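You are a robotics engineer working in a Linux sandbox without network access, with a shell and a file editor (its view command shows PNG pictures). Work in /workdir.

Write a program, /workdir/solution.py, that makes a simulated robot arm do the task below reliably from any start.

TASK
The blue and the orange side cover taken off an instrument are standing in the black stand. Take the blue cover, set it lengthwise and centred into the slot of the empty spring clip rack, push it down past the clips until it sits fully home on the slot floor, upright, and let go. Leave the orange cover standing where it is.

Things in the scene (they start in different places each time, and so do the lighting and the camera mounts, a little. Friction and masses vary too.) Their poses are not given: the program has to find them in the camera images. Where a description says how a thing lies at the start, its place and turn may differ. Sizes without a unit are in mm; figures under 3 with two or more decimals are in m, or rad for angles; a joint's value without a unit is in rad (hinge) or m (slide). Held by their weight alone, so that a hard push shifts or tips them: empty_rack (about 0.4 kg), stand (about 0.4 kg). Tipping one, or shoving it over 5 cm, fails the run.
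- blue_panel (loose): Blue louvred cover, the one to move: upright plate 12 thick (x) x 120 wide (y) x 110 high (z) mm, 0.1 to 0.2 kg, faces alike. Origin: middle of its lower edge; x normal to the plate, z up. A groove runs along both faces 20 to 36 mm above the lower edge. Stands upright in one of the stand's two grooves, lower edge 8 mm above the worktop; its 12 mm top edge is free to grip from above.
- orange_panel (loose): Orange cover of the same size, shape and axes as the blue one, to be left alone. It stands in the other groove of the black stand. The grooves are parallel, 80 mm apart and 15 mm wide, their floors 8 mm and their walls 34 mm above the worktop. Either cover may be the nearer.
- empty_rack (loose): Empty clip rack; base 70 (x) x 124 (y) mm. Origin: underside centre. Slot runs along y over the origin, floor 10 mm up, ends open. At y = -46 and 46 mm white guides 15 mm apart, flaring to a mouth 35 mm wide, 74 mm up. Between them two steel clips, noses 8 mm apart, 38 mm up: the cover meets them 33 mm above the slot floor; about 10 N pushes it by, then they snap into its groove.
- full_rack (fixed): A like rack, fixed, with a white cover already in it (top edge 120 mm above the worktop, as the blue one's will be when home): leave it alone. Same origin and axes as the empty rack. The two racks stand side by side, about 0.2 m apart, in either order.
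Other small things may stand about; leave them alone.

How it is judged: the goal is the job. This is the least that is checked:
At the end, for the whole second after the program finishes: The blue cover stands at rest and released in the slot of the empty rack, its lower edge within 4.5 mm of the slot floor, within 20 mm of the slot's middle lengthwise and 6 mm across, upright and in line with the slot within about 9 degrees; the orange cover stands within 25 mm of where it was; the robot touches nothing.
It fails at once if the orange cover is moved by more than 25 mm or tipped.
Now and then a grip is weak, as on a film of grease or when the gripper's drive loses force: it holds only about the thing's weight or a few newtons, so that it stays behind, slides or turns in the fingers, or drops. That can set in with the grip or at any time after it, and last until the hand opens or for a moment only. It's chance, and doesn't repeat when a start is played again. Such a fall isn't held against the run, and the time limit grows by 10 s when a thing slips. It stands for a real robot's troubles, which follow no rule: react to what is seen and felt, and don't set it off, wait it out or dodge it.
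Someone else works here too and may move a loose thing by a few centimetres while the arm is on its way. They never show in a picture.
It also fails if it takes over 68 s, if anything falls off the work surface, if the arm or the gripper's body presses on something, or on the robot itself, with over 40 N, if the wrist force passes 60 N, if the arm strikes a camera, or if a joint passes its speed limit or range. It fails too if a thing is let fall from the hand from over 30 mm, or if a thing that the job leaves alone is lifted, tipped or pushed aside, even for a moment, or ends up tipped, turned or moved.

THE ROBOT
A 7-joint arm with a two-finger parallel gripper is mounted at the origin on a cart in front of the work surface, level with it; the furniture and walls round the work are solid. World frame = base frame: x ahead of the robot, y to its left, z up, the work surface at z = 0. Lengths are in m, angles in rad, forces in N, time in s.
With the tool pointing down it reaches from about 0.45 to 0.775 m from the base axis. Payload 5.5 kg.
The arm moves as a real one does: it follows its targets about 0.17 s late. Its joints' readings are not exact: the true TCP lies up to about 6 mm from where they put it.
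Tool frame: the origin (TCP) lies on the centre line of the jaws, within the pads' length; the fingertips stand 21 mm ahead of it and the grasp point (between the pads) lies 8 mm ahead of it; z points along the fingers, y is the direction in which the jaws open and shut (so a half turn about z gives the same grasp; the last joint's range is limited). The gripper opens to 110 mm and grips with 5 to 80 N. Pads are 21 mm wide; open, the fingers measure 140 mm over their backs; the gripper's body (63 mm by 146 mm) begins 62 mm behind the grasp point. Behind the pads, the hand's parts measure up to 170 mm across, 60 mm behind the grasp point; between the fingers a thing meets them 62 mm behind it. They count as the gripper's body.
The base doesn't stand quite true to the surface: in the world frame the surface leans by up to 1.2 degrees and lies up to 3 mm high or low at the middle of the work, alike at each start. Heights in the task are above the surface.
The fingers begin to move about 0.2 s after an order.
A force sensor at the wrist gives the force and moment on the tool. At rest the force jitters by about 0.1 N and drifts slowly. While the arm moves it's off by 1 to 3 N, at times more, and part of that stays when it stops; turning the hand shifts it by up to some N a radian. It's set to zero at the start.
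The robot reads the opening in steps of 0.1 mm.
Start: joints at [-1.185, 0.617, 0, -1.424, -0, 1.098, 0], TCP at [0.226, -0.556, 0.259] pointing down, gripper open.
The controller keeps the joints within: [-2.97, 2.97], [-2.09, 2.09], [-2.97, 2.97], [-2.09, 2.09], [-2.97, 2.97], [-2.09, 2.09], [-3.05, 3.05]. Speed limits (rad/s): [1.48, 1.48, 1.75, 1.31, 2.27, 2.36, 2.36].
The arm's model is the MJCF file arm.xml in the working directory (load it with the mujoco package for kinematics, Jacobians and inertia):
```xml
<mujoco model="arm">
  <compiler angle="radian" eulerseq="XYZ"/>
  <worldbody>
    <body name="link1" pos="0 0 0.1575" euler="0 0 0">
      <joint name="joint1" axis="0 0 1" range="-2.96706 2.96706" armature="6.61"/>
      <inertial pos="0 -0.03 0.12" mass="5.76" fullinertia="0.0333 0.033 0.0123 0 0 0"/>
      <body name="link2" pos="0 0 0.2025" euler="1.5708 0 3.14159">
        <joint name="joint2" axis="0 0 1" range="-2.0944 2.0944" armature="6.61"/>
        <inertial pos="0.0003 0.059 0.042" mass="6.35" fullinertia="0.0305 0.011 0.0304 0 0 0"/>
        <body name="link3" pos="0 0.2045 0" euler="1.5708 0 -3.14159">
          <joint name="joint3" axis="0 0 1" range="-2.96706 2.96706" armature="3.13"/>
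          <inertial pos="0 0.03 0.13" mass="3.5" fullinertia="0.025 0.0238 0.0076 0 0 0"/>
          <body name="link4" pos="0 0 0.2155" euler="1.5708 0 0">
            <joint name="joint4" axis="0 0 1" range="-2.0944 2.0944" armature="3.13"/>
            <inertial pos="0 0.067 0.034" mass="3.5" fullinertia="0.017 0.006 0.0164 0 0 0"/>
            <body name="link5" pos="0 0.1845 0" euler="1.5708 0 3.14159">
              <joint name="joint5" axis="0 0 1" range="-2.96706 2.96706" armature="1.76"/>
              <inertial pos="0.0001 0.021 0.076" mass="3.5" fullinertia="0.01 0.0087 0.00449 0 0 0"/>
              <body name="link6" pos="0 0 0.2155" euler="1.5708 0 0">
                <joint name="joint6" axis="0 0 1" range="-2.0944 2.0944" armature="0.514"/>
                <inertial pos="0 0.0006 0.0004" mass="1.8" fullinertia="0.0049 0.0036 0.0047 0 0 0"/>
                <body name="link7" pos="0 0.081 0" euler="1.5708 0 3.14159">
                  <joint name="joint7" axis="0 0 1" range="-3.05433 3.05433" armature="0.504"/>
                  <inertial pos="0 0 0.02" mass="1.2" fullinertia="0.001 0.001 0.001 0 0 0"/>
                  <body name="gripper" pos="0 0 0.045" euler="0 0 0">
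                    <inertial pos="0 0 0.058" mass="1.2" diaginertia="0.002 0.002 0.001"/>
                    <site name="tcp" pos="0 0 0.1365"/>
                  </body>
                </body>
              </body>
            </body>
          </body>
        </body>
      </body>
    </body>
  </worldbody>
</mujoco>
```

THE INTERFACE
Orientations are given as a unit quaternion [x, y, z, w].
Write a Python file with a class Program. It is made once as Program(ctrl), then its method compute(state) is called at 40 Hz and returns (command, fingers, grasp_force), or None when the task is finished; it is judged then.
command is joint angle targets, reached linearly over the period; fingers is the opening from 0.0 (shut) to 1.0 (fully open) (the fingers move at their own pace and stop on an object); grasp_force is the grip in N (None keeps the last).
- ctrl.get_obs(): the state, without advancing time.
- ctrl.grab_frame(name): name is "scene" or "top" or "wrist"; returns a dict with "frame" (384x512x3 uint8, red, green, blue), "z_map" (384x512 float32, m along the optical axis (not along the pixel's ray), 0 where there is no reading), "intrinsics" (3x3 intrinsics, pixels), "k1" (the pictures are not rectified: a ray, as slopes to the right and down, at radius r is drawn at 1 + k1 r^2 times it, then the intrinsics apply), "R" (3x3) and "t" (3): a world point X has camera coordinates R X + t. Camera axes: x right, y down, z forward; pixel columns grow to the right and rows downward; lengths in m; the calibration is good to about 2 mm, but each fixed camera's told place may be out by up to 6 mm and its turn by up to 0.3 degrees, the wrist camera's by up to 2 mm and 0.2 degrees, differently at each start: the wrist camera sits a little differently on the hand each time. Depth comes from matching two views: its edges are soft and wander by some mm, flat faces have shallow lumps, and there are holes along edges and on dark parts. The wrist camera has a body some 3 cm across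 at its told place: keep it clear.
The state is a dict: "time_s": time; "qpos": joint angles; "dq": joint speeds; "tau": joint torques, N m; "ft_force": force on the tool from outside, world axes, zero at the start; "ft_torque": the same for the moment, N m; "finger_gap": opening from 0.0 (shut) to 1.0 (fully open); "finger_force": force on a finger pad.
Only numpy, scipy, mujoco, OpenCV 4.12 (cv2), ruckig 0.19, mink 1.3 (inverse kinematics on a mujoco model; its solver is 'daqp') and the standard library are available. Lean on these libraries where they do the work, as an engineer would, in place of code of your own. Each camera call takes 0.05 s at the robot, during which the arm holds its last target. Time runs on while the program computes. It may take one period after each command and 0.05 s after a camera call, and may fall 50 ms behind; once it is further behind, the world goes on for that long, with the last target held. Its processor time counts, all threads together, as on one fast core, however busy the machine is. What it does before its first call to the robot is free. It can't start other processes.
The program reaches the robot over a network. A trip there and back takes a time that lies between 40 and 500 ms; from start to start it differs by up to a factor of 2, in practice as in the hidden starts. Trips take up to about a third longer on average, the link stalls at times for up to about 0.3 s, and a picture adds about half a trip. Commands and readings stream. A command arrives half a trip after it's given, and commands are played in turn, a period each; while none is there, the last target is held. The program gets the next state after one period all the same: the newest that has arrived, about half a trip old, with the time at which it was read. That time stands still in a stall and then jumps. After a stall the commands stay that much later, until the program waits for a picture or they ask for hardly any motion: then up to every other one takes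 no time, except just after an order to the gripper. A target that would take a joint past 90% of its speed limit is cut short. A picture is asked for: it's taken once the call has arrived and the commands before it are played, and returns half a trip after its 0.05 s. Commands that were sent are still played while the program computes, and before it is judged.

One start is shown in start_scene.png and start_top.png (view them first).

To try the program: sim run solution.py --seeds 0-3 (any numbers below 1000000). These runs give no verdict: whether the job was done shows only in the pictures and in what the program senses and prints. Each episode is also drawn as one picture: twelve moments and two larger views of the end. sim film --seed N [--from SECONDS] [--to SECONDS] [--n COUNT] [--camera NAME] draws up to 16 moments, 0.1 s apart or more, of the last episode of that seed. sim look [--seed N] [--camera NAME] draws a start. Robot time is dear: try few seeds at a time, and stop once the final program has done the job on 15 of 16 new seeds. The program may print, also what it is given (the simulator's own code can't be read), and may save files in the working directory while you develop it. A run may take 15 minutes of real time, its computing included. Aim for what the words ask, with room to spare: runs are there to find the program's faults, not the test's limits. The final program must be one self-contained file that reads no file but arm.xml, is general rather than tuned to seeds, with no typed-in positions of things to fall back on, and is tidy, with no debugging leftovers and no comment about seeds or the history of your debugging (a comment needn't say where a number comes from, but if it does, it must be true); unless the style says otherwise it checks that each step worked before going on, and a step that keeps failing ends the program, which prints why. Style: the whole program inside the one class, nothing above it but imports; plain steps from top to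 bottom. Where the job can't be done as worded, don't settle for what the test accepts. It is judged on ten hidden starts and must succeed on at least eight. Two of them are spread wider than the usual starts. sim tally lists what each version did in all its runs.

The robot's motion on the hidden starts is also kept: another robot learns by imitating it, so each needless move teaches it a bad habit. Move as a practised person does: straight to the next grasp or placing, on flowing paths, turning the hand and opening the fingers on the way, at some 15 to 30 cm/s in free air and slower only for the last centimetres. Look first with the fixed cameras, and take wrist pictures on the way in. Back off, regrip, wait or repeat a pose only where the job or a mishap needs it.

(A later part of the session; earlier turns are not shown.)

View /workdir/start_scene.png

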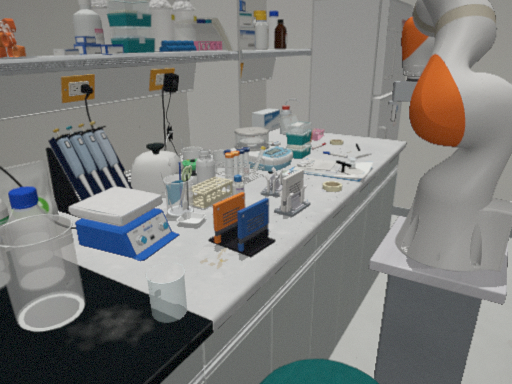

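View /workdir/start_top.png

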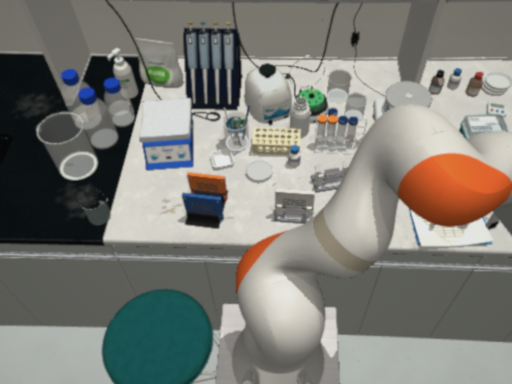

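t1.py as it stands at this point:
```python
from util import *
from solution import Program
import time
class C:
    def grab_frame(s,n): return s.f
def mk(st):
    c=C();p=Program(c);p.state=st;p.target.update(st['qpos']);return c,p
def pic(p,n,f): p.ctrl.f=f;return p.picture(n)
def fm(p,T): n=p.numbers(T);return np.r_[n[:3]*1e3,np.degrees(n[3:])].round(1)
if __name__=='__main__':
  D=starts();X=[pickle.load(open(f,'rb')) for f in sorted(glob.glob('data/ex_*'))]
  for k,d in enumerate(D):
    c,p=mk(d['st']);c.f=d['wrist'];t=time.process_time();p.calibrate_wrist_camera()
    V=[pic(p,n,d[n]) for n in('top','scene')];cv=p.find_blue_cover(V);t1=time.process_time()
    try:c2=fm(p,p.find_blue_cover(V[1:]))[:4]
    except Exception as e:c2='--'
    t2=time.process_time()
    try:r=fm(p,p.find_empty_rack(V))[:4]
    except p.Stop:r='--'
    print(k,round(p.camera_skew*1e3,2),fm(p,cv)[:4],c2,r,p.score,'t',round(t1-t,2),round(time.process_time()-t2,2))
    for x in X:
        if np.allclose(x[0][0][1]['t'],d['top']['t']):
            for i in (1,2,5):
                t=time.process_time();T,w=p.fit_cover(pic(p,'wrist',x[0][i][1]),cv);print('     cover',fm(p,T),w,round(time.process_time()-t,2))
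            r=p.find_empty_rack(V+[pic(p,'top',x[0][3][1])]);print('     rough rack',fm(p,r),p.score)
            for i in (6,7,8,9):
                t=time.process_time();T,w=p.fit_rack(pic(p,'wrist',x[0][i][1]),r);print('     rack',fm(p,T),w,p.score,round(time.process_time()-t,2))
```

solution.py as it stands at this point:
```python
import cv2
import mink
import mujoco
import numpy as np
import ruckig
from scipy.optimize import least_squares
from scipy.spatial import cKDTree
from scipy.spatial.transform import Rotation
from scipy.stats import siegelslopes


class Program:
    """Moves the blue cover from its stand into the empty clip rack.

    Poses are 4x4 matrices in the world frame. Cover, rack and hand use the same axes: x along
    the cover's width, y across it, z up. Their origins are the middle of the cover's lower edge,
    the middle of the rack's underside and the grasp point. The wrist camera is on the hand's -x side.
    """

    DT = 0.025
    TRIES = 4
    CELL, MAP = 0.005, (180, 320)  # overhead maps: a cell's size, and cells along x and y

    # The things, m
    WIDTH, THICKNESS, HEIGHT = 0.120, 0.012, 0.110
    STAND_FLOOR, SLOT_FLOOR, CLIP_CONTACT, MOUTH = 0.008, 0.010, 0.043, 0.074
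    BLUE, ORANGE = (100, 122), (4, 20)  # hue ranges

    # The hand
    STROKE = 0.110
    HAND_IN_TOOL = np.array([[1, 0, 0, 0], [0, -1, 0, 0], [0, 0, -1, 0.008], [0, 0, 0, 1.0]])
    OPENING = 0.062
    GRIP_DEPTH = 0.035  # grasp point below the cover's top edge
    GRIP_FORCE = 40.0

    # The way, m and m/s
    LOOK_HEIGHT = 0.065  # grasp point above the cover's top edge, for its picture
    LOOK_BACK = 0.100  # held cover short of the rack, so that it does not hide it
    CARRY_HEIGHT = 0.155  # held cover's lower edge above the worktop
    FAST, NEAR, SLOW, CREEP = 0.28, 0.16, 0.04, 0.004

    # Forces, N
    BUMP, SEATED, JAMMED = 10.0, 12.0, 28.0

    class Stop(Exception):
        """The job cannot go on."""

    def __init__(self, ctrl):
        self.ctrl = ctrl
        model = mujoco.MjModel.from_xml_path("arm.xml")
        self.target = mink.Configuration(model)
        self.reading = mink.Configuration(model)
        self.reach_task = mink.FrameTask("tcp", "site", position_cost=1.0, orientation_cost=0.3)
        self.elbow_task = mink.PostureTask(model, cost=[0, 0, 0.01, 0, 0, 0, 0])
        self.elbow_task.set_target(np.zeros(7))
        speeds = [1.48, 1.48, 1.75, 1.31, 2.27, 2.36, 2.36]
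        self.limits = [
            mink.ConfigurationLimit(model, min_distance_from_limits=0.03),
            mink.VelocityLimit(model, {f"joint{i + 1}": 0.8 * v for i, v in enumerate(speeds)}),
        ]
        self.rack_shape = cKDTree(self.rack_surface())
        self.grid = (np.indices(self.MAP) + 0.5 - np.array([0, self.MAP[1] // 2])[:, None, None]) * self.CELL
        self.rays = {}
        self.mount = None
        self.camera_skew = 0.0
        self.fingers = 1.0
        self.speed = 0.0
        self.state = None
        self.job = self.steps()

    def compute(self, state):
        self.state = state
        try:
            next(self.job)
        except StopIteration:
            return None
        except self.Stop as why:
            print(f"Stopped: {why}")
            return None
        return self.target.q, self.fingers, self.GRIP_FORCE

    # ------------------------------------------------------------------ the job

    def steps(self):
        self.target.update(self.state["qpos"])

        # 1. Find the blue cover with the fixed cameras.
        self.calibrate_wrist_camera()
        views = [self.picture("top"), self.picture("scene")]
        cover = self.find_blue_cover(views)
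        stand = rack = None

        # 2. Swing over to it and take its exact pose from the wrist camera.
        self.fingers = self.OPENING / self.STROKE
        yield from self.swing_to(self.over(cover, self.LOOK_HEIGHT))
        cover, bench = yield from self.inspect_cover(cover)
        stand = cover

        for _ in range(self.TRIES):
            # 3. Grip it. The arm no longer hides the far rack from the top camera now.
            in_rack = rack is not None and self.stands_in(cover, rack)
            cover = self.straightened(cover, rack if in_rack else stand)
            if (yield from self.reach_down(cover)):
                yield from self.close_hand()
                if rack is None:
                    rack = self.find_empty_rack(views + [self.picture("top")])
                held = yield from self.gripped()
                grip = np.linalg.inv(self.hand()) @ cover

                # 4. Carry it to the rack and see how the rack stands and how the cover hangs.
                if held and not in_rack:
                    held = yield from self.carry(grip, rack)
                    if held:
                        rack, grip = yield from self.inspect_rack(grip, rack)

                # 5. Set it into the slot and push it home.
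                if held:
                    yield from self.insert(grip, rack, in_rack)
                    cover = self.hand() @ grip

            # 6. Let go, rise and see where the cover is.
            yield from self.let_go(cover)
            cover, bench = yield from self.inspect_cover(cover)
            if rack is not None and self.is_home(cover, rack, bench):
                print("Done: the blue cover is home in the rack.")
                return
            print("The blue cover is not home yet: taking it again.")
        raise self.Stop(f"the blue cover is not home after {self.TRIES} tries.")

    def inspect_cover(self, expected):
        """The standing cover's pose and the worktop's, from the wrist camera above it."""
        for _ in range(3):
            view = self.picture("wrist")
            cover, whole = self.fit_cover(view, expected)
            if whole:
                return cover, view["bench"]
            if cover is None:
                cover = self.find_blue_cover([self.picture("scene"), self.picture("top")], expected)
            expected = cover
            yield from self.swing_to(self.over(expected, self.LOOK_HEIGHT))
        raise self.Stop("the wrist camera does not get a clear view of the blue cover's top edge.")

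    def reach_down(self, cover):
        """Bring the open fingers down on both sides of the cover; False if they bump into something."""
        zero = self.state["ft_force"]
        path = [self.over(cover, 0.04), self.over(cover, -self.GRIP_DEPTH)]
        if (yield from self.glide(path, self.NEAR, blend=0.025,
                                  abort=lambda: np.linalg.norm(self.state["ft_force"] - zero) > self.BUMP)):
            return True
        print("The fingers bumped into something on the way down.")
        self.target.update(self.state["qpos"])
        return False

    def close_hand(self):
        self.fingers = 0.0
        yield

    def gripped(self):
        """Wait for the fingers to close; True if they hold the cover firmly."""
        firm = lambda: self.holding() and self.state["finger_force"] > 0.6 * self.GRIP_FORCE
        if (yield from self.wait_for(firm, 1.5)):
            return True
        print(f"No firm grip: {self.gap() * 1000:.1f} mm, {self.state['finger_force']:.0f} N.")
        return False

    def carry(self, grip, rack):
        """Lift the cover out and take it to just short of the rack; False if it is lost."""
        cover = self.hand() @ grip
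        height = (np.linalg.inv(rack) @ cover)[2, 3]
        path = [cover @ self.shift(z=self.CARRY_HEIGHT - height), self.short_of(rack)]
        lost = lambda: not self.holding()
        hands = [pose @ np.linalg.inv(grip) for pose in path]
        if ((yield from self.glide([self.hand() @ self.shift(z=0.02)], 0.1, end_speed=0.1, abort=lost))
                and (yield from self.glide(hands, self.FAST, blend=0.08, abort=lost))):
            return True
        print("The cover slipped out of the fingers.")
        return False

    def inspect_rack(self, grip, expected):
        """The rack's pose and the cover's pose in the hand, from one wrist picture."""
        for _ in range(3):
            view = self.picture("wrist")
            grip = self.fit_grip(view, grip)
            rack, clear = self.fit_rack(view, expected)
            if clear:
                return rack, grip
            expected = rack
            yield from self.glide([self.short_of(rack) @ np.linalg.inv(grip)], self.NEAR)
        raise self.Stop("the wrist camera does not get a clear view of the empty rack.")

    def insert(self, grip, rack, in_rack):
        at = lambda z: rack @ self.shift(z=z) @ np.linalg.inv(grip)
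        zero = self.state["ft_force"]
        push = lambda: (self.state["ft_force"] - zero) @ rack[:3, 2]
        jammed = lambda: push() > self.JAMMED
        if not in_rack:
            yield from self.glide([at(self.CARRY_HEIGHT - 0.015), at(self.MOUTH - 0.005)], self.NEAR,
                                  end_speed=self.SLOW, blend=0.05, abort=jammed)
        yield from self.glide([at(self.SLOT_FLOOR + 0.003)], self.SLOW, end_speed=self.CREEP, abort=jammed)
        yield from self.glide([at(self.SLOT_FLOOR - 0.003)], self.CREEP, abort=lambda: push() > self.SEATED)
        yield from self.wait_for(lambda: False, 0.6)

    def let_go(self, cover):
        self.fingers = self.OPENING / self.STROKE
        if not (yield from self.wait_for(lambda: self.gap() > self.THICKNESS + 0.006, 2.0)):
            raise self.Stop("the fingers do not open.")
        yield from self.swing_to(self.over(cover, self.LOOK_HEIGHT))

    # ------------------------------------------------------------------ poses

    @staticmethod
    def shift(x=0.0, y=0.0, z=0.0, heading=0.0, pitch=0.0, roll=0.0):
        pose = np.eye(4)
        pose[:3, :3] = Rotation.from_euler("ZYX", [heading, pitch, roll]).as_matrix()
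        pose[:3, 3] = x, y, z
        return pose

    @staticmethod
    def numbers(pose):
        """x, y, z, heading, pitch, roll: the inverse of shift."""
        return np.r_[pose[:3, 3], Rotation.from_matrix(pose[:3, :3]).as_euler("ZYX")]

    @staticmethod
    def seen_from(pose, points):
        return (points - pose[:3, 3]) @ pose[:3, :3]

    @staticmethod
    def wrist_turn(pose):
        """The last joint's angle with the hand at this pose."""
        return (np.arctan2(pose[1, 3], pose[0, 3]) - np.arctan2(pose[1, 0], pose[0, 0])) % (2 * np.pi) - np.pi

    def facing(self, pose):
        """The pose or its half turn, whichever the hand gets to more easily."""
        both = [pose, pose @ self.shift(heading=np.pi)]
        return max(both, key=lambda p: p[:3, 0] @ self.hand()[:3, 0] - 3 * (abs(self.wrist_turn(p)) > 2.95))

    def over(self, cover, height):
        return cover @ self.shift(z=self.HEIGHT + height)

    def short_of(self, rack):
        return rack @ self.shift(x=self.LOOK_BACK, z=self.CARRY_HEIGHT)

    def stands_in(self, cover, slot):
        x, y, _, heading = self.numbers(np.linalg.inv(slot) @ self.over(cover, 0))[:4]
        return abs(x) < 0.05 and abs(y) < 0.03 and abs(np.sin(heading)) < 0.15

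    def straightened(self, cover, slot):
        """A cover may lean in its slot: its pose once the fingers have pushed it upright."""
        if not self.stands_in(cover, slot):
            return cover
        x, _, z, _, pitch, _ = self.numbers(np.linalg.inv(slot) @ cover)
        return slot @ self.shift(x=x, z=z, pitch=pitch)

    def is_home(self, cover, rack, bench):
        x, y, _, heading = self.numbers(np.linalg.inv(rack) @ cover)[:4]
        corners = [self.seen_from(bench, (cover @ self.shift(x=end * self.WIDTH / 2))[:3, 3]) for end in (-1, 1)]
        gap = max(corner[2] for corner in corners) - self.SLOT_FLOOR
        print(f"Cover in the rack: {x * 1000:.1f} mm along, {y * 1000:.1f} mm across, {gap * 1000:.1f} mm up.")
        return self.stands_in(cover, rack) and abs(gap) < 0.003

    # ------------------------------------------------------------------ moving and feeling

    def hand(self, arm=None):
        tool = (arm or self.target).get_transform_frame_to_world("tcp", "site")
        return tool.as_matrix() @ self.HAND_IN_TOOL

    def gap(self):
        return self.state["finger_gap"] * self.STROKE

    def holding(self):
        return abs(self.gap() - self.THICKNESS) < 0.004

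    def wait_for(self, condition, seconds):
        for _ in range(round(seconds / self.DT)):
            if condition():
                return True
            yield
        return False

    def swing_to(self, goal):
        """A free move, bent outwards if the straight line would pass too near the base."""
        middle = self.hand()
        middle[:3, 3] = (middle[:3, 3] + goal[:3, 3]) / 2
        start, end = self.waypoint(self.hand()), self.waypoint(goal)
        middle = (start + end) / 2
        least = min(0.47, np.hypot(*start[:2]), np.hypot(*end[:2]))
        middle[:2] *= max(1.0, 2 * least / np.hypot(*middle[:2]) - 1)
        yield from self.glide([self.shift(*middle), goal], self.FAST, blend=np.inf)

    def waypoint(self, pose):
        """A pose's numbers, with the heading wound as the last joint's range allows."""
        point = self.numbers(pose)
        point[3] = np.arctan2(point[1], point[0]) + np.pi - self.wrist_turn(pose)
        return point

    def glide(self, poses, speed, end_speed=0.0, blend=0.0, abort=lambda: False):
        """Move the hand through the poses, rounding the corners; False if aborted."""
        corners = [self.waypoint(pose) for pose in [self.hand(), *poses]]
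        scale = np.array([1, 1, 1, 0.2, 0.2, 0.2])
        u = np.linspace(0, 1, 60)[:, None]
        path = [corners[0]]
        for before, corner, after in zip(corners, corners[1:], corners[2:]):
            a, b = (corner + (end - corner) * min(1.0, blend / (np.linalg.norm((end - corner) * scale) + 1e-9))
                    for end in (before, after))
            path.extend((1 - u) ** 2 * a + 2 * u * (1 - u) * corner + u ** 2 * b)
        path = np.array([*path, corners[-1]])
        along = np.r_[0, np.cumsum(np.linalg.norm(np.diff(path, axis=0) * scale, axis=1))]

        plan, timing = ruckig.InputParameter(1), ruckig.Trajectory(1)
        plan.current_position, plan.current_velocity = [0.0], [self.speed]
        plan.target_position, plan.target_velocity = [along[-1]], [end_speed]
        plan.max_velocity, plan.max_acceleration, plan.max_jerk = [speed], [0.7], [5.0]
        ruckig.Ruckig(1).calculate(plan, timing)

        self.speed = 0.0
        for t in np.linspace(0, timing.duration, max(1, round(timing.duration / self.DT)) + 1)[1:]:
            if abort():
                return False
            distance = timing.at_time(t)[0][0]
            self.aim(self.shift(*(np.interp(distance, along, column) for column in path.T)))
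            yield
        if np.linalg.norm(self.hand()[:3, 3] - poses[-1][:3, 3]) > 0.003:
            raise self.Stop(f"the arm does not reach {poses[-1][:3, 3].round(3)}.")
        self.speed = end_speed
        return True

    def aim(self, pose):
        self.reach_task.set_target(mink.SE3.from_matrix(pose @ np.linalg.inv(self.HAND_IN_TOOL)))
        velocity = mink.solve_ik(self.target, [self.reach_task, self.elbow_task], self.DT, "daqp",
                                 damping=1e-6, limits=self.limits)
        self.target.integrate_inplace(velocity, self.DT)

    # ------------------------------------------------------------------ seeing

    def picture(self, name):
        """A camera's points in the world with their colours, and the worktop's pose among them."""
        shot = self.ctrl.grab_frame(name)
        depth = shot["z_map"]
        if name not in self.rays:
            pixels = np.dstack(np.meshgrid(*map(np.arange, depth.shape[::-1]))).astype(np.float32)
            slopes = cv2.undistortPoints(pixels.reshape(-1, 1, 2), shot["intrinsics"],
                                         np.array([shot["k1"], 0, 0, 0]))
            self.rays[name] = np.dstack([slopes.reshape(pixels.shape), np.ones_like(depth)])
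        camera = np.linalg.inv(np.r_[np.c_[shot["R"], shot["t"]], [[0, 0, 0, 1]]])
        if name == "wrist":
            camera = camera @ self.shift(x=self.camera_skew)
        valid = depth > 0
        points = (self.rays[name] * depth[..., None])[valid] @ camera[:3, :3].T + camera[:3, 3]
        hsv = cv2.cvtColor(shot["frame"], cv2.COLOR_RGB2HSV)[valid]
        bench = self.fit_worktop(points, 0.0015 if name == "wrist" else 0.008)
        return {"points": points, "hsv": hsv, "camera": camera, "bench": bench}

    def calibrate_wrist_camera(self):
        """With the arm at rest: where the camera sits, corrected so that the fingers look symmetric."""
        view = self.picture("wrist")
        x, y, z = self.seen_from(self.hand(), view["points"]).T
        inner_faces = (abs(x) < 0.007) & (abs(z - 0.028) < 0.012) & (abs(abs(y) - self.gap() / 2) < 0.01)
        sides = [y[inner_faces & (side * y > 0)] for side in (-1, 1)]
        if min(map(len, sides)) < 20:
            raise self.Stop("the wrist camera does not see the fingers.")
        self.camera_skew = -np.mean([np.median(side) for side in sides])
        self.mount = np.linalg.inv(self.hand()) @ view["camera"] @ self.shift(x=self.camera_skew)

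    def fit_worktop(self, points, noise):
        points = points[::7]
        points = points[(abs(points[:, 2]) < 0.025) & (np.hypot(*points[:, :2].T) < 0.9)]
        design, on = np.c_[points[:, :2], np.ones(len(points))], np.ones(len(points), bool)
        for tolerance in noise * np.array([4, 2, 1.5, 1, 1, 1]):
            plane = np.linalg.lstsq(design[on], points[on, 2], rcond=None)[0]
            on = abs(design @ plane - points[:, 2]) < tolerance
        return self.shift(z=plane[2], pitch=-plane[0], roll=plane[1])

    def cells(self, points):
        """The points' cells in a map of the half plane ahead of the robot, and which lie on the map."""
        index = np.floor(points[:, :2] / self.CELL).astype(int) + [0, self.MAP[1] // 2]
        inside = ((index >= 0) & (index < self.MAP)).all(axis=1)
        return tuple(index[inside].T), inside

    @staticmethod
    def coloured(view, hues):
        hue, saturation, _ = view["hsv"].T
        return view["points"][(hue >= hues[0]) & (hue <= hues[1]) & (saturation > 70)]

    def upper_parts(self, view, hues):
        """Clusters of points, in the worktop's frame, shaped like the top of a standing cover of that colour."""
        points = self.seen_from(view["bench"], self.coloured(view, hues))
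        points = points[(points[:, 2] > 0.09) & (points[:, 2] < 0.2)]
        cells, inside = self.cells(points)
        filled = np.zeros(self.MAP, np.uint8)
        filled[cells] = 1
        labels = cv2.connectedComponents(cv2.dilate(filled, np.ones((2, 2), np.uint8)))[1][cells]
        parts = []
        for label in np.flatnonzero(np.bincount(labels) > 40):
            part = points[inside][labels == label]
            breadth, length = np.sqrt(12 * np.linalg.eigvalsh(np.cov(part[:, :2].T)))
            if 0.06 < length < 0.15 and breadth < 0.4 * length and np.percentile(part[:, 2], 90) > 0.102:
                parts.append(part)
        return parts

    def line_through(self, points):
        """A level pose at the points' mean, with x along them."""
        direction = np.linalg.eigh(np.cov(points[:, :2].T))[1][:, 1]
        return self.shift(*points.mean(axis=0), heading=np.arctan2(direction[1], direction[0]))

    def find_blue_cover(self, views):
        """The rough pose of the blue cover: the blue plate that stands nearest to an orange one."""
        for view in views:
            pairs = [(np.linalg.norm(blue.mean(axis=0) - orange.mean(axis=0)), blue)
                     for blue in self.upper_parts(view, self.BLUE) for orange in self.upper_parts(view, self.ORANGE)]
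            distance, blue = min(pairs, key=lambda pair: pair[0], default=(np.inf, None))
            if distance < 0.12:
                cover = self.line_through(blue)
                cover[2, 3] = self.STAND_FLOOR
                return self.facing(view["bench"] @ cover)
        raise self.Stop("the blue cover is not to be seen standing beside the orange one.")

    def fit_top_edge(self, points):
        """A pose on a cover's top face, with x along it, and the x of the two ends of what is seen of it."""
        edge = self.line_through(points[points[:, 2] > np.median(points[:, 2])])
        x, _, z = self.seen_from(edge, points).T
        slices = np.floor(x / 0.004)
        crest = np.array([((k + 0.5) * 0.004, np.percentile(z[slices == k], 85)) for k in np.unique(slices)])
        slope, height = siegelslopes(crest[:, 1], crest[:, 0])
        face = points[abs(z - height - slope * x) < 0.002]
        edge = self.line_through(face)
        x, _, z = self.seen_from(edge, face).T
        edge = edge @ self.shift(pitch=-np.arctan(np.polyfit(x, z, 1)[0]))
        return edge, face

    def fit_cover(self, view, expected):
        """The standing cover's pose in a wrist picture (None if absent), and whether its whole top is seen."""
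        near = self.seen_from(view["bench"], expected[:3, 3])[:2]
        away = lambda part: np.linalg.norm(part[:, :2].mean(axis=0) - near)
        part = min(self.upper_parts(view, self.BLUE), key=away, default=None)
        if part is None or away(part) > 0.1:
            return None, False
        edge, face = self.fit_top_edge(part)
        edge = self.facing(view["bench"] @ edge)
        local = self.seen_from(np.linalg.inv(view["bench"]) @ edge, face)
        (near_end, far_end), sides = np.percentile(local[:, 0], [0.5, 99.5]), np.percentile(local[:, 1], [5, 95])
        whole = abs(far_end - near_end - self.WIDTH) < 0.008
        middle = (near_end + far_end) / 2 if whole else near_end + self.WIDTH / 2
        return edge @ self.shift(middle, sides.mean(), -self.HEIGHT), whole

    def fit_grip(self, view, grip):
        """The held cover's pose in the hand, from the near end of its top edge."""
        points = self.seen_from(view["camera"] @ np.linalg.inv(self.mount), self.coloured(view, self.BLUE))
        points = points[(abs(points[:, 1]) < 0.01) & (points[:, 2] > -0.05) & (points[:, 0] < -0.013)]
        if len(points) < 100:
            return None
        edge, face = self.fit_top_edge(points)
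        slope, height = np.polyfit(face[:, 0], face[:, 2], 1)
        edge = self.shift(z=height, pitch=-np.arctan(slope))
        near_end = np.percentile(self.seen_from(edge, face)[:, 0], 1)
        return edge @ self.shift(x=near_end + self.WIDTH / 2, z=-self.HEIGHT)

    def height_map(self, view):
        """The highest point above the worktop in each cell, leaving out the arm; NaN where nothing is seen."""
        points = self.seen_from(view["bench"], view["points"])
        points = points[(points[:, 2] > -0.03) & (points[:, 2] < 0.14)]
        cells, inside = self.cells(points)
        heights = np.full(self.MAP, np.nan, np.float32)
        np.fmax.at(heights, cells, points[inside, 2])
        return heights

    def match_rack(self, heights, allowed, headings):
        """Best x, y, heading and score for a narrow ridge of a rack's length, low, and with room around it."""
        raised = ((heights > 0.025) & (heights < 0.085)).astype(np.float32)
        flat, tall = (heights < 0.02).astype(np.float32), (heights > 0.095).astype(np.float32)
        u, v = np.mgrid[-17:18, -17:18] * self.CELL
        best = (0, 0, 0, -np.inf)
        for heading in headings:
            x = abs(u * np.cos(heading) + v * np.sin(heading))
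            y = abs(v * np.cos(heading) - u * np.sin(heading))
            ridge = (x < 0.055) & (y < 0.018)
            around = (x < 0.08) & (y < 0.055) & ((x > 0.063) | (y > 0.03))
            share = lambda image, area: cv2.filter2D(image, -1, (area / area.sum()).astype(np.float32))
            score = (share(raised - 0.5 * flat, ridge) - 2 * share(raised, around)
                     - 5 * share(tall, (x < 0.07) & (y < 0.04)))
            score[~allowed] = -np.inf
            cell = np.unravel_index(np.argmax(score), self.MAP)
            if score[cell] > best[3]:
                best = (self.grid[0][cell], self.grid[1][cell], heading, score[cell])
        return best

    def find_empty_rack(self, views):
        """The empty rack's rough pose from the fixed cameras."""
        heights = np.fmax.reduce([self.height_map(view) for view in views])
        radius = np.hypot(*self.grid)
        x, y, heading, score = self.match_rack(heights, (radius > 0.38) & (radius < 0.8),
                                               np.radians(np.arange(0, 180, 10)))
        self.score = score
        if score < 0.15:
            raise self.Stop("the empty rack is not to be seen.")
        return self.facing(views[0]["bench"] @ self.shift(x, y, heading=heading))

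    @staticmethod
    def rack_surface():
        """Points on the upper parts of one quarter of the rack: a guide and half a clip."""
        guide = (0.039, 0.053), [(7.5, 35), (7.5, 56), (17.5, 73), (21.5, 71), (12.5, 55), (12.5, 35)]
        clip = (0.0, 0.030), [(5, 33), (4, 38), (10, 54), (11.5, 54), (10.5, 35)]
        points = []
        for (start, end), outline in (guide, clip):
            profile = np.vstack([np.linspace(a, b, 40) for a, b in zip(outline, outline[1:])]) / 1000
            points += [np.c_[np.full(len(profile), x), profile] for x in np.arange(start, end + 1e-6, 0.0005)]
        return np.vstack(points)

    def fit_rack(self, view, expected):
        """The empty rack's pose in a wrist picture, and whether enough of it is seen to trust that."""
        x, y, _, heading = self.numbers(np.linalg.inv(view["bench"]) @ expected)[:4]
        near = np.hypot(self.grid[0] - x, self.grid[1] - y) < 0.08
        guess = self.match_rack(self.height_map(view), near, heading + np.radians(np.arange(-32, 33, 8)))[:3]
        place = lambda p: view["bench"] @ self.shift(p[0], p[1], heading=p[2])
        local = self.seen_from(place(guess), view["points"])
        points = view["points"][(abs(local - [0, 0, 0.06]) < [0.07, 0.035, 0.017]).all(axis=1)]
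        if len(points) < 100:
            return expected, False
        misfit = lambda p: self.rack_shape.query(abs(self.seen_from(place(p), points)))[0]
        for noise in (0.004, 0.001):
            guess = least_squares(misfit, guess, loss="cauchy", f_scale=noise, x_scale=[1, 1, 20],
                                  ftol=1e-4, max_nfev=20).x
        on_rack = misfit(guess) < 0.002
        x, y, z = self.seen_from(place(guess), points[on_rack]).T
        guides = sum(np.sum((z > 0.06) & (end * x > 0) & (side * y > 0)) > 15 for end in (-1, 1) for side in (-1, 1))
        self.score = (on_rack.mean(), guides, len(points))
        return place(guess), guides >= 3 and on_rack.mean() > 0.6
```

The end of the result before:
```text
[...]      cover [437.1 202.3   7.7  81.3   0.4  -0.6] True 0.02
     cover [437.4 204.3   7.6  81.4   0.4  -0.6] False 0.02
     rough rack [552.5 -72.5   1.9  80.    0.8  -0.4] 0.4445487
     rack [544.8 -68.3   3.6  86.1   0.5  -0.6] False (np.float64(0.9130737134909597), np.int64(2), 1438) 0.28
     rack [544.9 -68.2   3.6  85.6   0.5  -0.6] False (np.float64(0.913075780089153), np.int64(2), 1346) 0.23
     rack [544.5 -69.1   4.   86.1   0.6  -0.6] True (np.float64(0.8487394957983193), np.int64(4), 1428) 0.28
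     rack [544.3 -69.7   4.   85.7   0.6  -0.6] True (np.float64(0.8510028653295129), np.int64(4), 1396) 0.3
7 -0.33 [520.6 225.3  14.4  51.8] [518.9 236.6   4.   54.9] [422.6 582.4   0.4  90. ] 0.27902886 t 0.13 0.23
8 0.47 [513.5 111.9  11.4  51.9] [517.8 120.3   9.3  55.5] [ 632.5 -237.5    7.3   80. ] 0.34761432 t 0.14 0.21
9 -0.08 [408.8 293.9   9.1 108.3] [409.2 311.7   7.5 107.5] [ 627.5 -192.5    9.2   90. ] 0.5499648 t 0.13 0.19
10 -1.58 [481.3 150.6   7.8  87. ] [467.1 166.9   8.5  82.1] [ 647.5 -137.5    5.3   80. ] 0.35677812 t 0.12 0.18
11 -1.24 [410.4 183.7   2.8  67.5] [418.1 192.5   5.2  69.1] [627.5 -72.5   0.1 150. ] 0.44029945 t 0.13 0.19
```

```bash
cd /workdir; python - <<'E'
s=open('solution.py').read()
a=s.index("    def height_map(self");
s=s[:a]+'''    def height_map(self, view):
        """The highest point above the worktop in each cell, leaving out the arm; NaN where nothing is seen."""
        points = self.seen_from(view["bench"], view["points"])
        low = (points[:, 2] > -0.03) & (points[:, 2] < 0.14)
        cells, inside = self.cells(points[low])
        heights = np.full(self.MAP, np.nan)
        np.fmax.at(heights, cells, points[low, 2][inside])
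        return heights

    def match_rack(self, heights, allowed, headings):
        """Best x, y, heading and score for a low, narrow ridge of a rack's length with room around it."""
        window = tuple(slice(max(0, k.min() - 17), k.max() + 18) for k in np.nonzero(allowed))
        heights, allowed = heights[window], allowed[window]
        raised = ((heights > 0.025) & (heights < 0.08)).astype(np.float32)
        tall = (heights >= 0.08).astype(np.float32)
        share = lambda image, area: cv2.filter2D(image, -1, (area / area.sum()).astype(np.float32))
        u, v = np.mgrid[-17:18, -17:18] * self.CELL
        best = (0.0, 0.0, 0.0, -np.inf)
        for heading in headings:
            x = u * np.cos(heading) + v * np.sin(heading)
            y = abs(v * np.cos(heading) - u * np.sin(heading))
            thirds = [share(raised, (abs(x - middle) < 0.018) & (y < 0.018)) for middle in (-0.037, 0, 0.037)]
            around = (abs(x) < 0.08) & (y < 0.055) & ((abs(x) > 0.063) | (y > 0.03))
            score = ((np.mean(thirds, axis=0) + np.min(thirds, axis=0)) / 2 - 1.5 * share(raised, around)
                     - 5 * share(tall, (abs(x) < 0.06) & (y < 0.03)))
            score[~allowed] = -np.inf
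            cell = np.unravel_index(np.argmax(score), score.shape)
            if score[cell] > best[3]:
                best = (self.grid[0][window][cell], self.grid[1][window][cell], heading, score[cell])
        return best

    def find_empty_rack(self, views):
        """The empty rack's rough pose from the fixed cameras; each view fills in what those before it miss."""
        heights = np.full(self.MAP, np.nan)
        for view in views:
            heights = np.where(np.isnan(heights), self.height_map(view), heights)
        radius = np.hypot(*self.grid)
        x, y, heading, score = self.match_rack(heights, (radius > 0.38) & (radius < 0.8),
                                               np.radians(np.arange(0, 180, 12)))
        self.score = score;self.H=heights
        if score < 0.15:
            raise self.Stop("the empty rack is not to be seen.")
        return self.facing(views[0]["bench"] @ self.shift(x, y, heading=heading))

    def off_rack(self, points):
        """How far points in the rack's frame lie from its guides and clips."""
        x, yz = abs(points[:, :1]), abs(points[:, None, 1:])
        distances = []
        for (start, end), outline in (self.GUIDE, self.CLIP):
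            a, step = np.array(outline[:-1]) / 1000, np.diff(outline, axis=0) / 1000
            u = np.clip(((yz - a) * step).sum(axis=2) / (step ** 2).sum(axis=1), 0, 1)
            across = np.linalg.norm(yz - a - u[..., None] * step, axis=2)
            distances.append(np.hypot(across, x - np.clip(x, start / 1000, end / 1000)).min(axis=1))
        return np.min(distances, axis=0)

    def fit_rack(self, view, expected):
        """The empty rack's pose in a wrist picture, and whether enough of it is seen to trust that."""
        x, y, _, heading = self.numbers(np.linalg.inv(view["bench"]) @ expected)[:4]
        near = np.hypot(self.grid[0] - x, self.grid[1] - y) < 0.08
        guess = self.match_rack(self.height_map(view), near, heading + np.radians(np.arange(-32, 33, 8)))[:3]
        place = lambda p: view["bench"] @ self.shift(p[0], p[1], heading=p[2])
        local = self.seen_from(place(guess), view["points"])
        points = view["points"][(abs(local - [0, 0, 0.06]) < [0.07, 0.035, 0.017]).all(axis=1)][::2]
        if len(points) < 50:
            return expected, False
        misfit = lambda p: self.off_rack(self.seen_from(place(p), points))
        for noise in (0.004, 0.001):
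            guess = least_squares(misfit, guess, loss="cauchy", f_scale=noise, x_scale=[1, 1, 20],
                                  ftol=1e-3, max_nfev=12).x
        on_rack = misfit(guess) < 0.002
        x, y, z = self.seen_from(place(guess), points[on_rack]).T
        guides = sum(np.sum((z > 0.06) & (end * x > 0) & (side * y > 0)) > 8 for end in (-1, 1) for side in (-1, 1))
        self.score = (on_rack.mean(), guides, len(points))
        return place(guess), guides >= 3 and on_rack.mean() > 0.6
'''
s=s.replace("from scipy.spatial import cKDTree\n","").replace("        self.rack_shape = cKDTree(self.rack_surface())\n","")
s=s.replace("    # The hand\n","""    # A quarter of the rack's upper parts, mm: from and to along the slot, and the outline across it
    GUIDE = (39, 53), [(7.5, 35), (7.5, 56), (17.5, 73), (21.5, 71), (12.5, 55), (12.5, 35)]
    CLIP = (0, 30), [(5, 33), (4, 38), (10, 54), (11.5, 54), (10.5, 35)]

    # The hand
""")
s=s.replace('self.find_empty_rack(views + [self.picture("top")])','self.find_empty_rack([self.picture("top"), *views])')
s=s.replace('self.picture("top")], expected)','self.picture("top")])')
open('solution.py','w').write(s)
t=open('t1.py').read()
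t=t.replace("V+[pic(p,'top',x[0][3][1])]","[pic(p,'top',x[0][3][1])]+V").replace("fm(p,r),p.score)","fm(p,r),p.score,'2nd',np.array(p.match_rack(p.H,(np.hypot(p.grid[0]-r[0,3],p.grid[1]-r[1,3])>.07)&(abs(np.hypot(*p.grid)-.59)<.21),np.radians(np.arange(0,180,12)))))")
open('t1.py','w').write(t)
E
OMP_NUM_THREADS=1 python t1.py | grep -v cover
cat > hook.py <<'E'


import os, pickle, time
_Base = Program
class _Ctrl:
    def __init__(s, c, rec): s.c, s.rec = c, rec
    def get_obs(s): return s.c.get_obs()
    def grab_frame(s, n):
        f = s.c.grab_frame(n); s.rec['pics'].append((n, f, s.c.get_obs(), len(s.rec['log']))); return f
class Program(_Base):
    def __init__(s, c):
        s.rec = dict(pics=[], log=[], ev=[]); super().__init__(_Ctrl(c, s.rec))
        for name in ('find_blue_cover', 'fit_cover', 'find_empty_rack', 'fit_rack', 'fit_grip'):
            def wrap(fn, name=name):
                def g(*a):
                    r = fn(*a); T = r[0] if isinstance(r, tuple) else r
                    n = None if T is None else s.numbers(T)
                    s.rec['ev'].append((name, len(s.rec['log']), T))
                    print(f"  [{s.state['time_s']:.1f}] {name}", None if T is None else np.r_[n[:3]*1e3, np.degrees(n[3:])].round(1).tolist(), r[1] if isinstance(r, tuple) else '', np.round(getattr(s,'score',0),2) if 'rack' in name else '')
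                    return r
                return g
            setattr(s, name, wrap(getattr(s, name)))
    def compute(s, st):
        try: r = super().compute(st)
        except Exception:
            import traceback; traceback.print_exc(file=__import__('sys').stdout); r = None
        if r is None:
            fn = 'runs/%d_%d.pkl' % (time.time(), os.getpid()); pickle.dump(s.rec, open(fn, 'wb')); print('  ', fn)
        else: s.rec['log'].append((st, np.array(r[0]), r[1], r[2]))
        return r
E
mkdir -p runs; cat > go.sh <<'E'
cat solution.py hook.py > dev.py; sim run dev.py --seeds $1 2>&1 | tee -a all.log | grep -v drawn
E
sh go.sh 0-1
```

```text
0 -1.55 [476.  199.4   5.1  89.8] [467.8 204.4   3.5  89. ] [762.5  72.5  -0.1 180. ] 0.34898376 t 0.17 0.27
     rough rack [ 452.5 -172.5    2.2  108.     0.8    0. ] 0.7165743 2nd [0.4375 0.5675 0.     0.3638]
     rack [ 452.5 -172.5    2.2  108.     0.8    0. ] False 0.7165743 0.07
     rack [ 452.5 -172.5    2.2  108.     0.8    0. ] False 0.7165743 0.07
     rack [ 442.  -169.6    3.9  104.7    0.8   -0.6] True (np.float64(0.851063829787234), np.int64(4), 987) 0.13
     rack [ 441.7 -169.5    3.9  105.     0.8   -0.6] True (np.float64(0.8456852791878172), np.int64(4), 985) 0.13
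1 0.51 [507.5 392.4   2.4 118. ] [503.6 401.7   1.  122.9] [477.5  62.5  -1.5  72. ] 0.705722 t 0.15 0.26
     rough rack [477.5  62.5  -1.5  84.    0.6  -0.3] 0.530476 2nd [0.7575 0.0775 0.     0.402 ]
     rack [478.5  59.6   1.8  75.3   0.3  -0.7] True (np.float64(0.8631319358816276), np.int64(4), 811) 0.13
     rack [478.7  59.7   1.8  75.5   0.3  -0.7] True (np.float64(0.87001287001287), np.int64(4), 777) 0.13
     rack [476.4  57.2   2.   78.    0.4  -0.8] False (np.float64(0.7096774193548387), np.int64(1), 155) 0.09
     rack [480.1  57.2   2.1  72.3   0.4  -0.8] False (np.float64(0.7225806451612903), np.int64(1), 155) 0.09
2 -1.04 [557.5 201.4  13.   65.2] [554.8 209.1  -1.1  68.3] [ 692.4 -372.5   14.6   72. ] 0.33920485 t 0.14 0.24
     rough rack [ 572.5 -282.5   10.9  108.     0.8   -0.2] 0.6196673 2nd [ 0.6975 -0.0375  0.      0.2797]
     rack [ 572.5 -282.5   10.9  108.     0.8   -0.2] False 0.6196673 0.07
     rack [ 572.5 -282.5   10.9  108.     0.8   -0.2] False 0.6196673 0.07
     rack [ 563.6 -274.9    5.8  109.5    0.8   -0.3] False (np.float64(0.8333333333333334), np.int64(2), 462) 0.11
     rack [ 563.4 -274.7    5.8  109.5    0.8   -0.3] False (np.float64(0.8149606299212598), np.int64(2), 508) 0.1
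3 -0.98 [510.9 175.    6.9 100.2] [515.5 189.4   8.8  99.8] [612.5 -72.5   4.2  84. ] 0.6095566 t 0.15 0.29
     rough rack [607.5 -67.5   3.5  72.    0.9  -0.5] 0.50591 2nd [ 0.4525 -0.4875  2.5133  0.3292]
     rack [597.8 -47.8   2.6  81.7   0.3  -0.7] True (np.float64(0.8777777777777778), np.int64(4), 900) 0.12
     rack [597.9 -47.8   2.6  81.5   0.3  -0.7] True (np.float64(0.888015717092338), np.int64(4), 1018) 0.12
     rack [597.2 -49.4   3.1  81.1   0.5  -0.8] False (np.float64(0.8846918489065606), np.int64(2), 503) 0.12
     rack [597.1 -49.    3.1  81.4   0.5  -0.8] False (np.float64(0.862144420131291), np.int64(2), 457) 0.11
4 -1.45 [462.7 351.8   5.6  84.3] [469.4 366.8   6.7  86.5] [ 527.5 -117.5    6.8   60. ] 0.49193496 t 0.14 0.3
5 -0.85 [550.2 174.8  -0.4  76.2] [551.4 185.4  11.   76.2] [667.5 -52.5  -4.5 180. ] 0.44339758 t 0.13 0.26
     rough rack [ 627.5 -267.5   -2.5  108.     0.8    0.1] 0.6298054 2nd [ 0.6725 -0.0525  0.      0.516 ]
     rack [ 627.5 -267.5   -2.5  108.     0.8    0.1] False 0.6298054 0.08
     rack [ 627.5 -267.5   -2.5  108.     0.8    0.1] False 0.6298054 0.07
     rack [ 632.5 -264.1    6.9  108.6    0.8   -0.4] False (np.float64(0.8504347826086956), np.int64(2), 575) 0.1
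     rack [ 632.7 -264.6    6.9  108.8    0.8   -0.4] False (np.float64(0.8514190317195326), np.int64(2), 599) 0.11
6 -1.29 [428.5 196.9   5.6  84.6] [439.8 214.9   9.   85.4] [542.5 -67.5   1.8  84. ] 0.55641127 t 0.13 0.28
     rough rack [547.5 -72.5   2.5  84.    0.8  -0.3] 0.47299224 2nd [ 0.6875 -0.3775  1.2566  0.3131]
     rack [544.9 -67.8   3.6  86.1   0.5  -0.6] False (np.float64(0.9207232267037552), np.int64(2), 719) 0.12
     rack [544.9 -68.2   3.6  85.6   0.5  -0.6] False (np.float64(0.9153046062407132), np.int64(2), 673) 0.1
     rack [544.4 -69.6   4.   86.1   0.6  -0.6] True (np.float64(0.84593837535014), np.int64(4), 714) 0.14
     rack [544.3 -69.9   4.   85.7   0.6  -0.6] True (np.float64(0.8569384835479256), np.int64(4), 699) 0.13
7 -0.33 [520.6 225.3  14.4  51.8] [518.9 236.6   4.   54.9] [697.4 -32.5  12.  168. ] 0.4432215 t 0.13 0.28
8 0.47 [513.5 111.9  11.4  51.9] [517.8 120.3   9.3  55.5] [752.5 -27.5   5.6  36. ] 0.35827076 t 0.13 0.25
9 -0.08 [408.8 293.9   9.1 108.3] [409.2 311.7   7.5 107.5] [ 627.5 -202.5    9.4   96. ] 0.5142712 t 0.13 0.26
10 -1.58 [481.3 150.6   7.8  87. ] [467.1 166.9   8.5  82.1] [ 652.5 -137.5    5.3   84. ] 0.42745554 t 0.11 0.25
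11 -1.24 [410.4 183.7   2.8  67.5] [418.1 192.5   5.2  69.1] [632.5 -77.5   0.2 156. ] 0.4032003 t 0.12 0.26
seed 0: stopped at 13.14 s: the force at the wrist passed 60 N (13.14 s, 0.34 s of it while the program computed)
  peaks (forces smoothed over 0.04 s; joint_speed as a share of its limit): {'wrist_N': 61.34, 'joint_speed': 0.41}
  printed:
      [0.0] find_blue_cover [476.8, 200.5, 4.8, 91.4, 0.9, -0.2]  
      [4.4] fit_cover [476.3, 204.3, 8.6, 86.8, 0.2, -0.7] True 
      [5.8] find_empty_rack [447.5, -172.5, 1.7, 108.0, 0.8, 0.2]  0.73
      [8.6] fit_grip [2.1, 0.0, -74.9, 0.0, 0.1, 0.0]  
      [8.6] fit_rack [442.2, -168.1, 4.3, 104.7, 0.8, -0.5] True [  0.87   4.   776.  ]
seed 1: stopped at 13.87 s: the force at the wrist passed 60 N (13.87 s, 0.39 s of it while the program computed)
  peaks (forces smoothed over 0.04 s; joint_speed as a share of its limit): {'wrist_N': 60.83, 'joint_speed': 0.4}
  printed:
      [0.0] find_blue_cover [506.7, 391.1, 2.7, 118.4, 0.6, 0.2]  
      [5.2] fit_cover [514.7, 390.5, 7.3, 121.0, 0.5, -0.2] True 
      [6.6] find_empty_rack [482.5, 62.5, -1.4, 72.0, 0.5, -0.4]  0.64
      [9.3] fit_grip [1.0, 0.0, -75.0, 0.0, -0.1, 0.0]  
      [9.3] fit_rack [479.4, 60.8, 1.6, 76.0, 0.3, -0.7] True [  0.87   4.   845.  ]
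2 run
```

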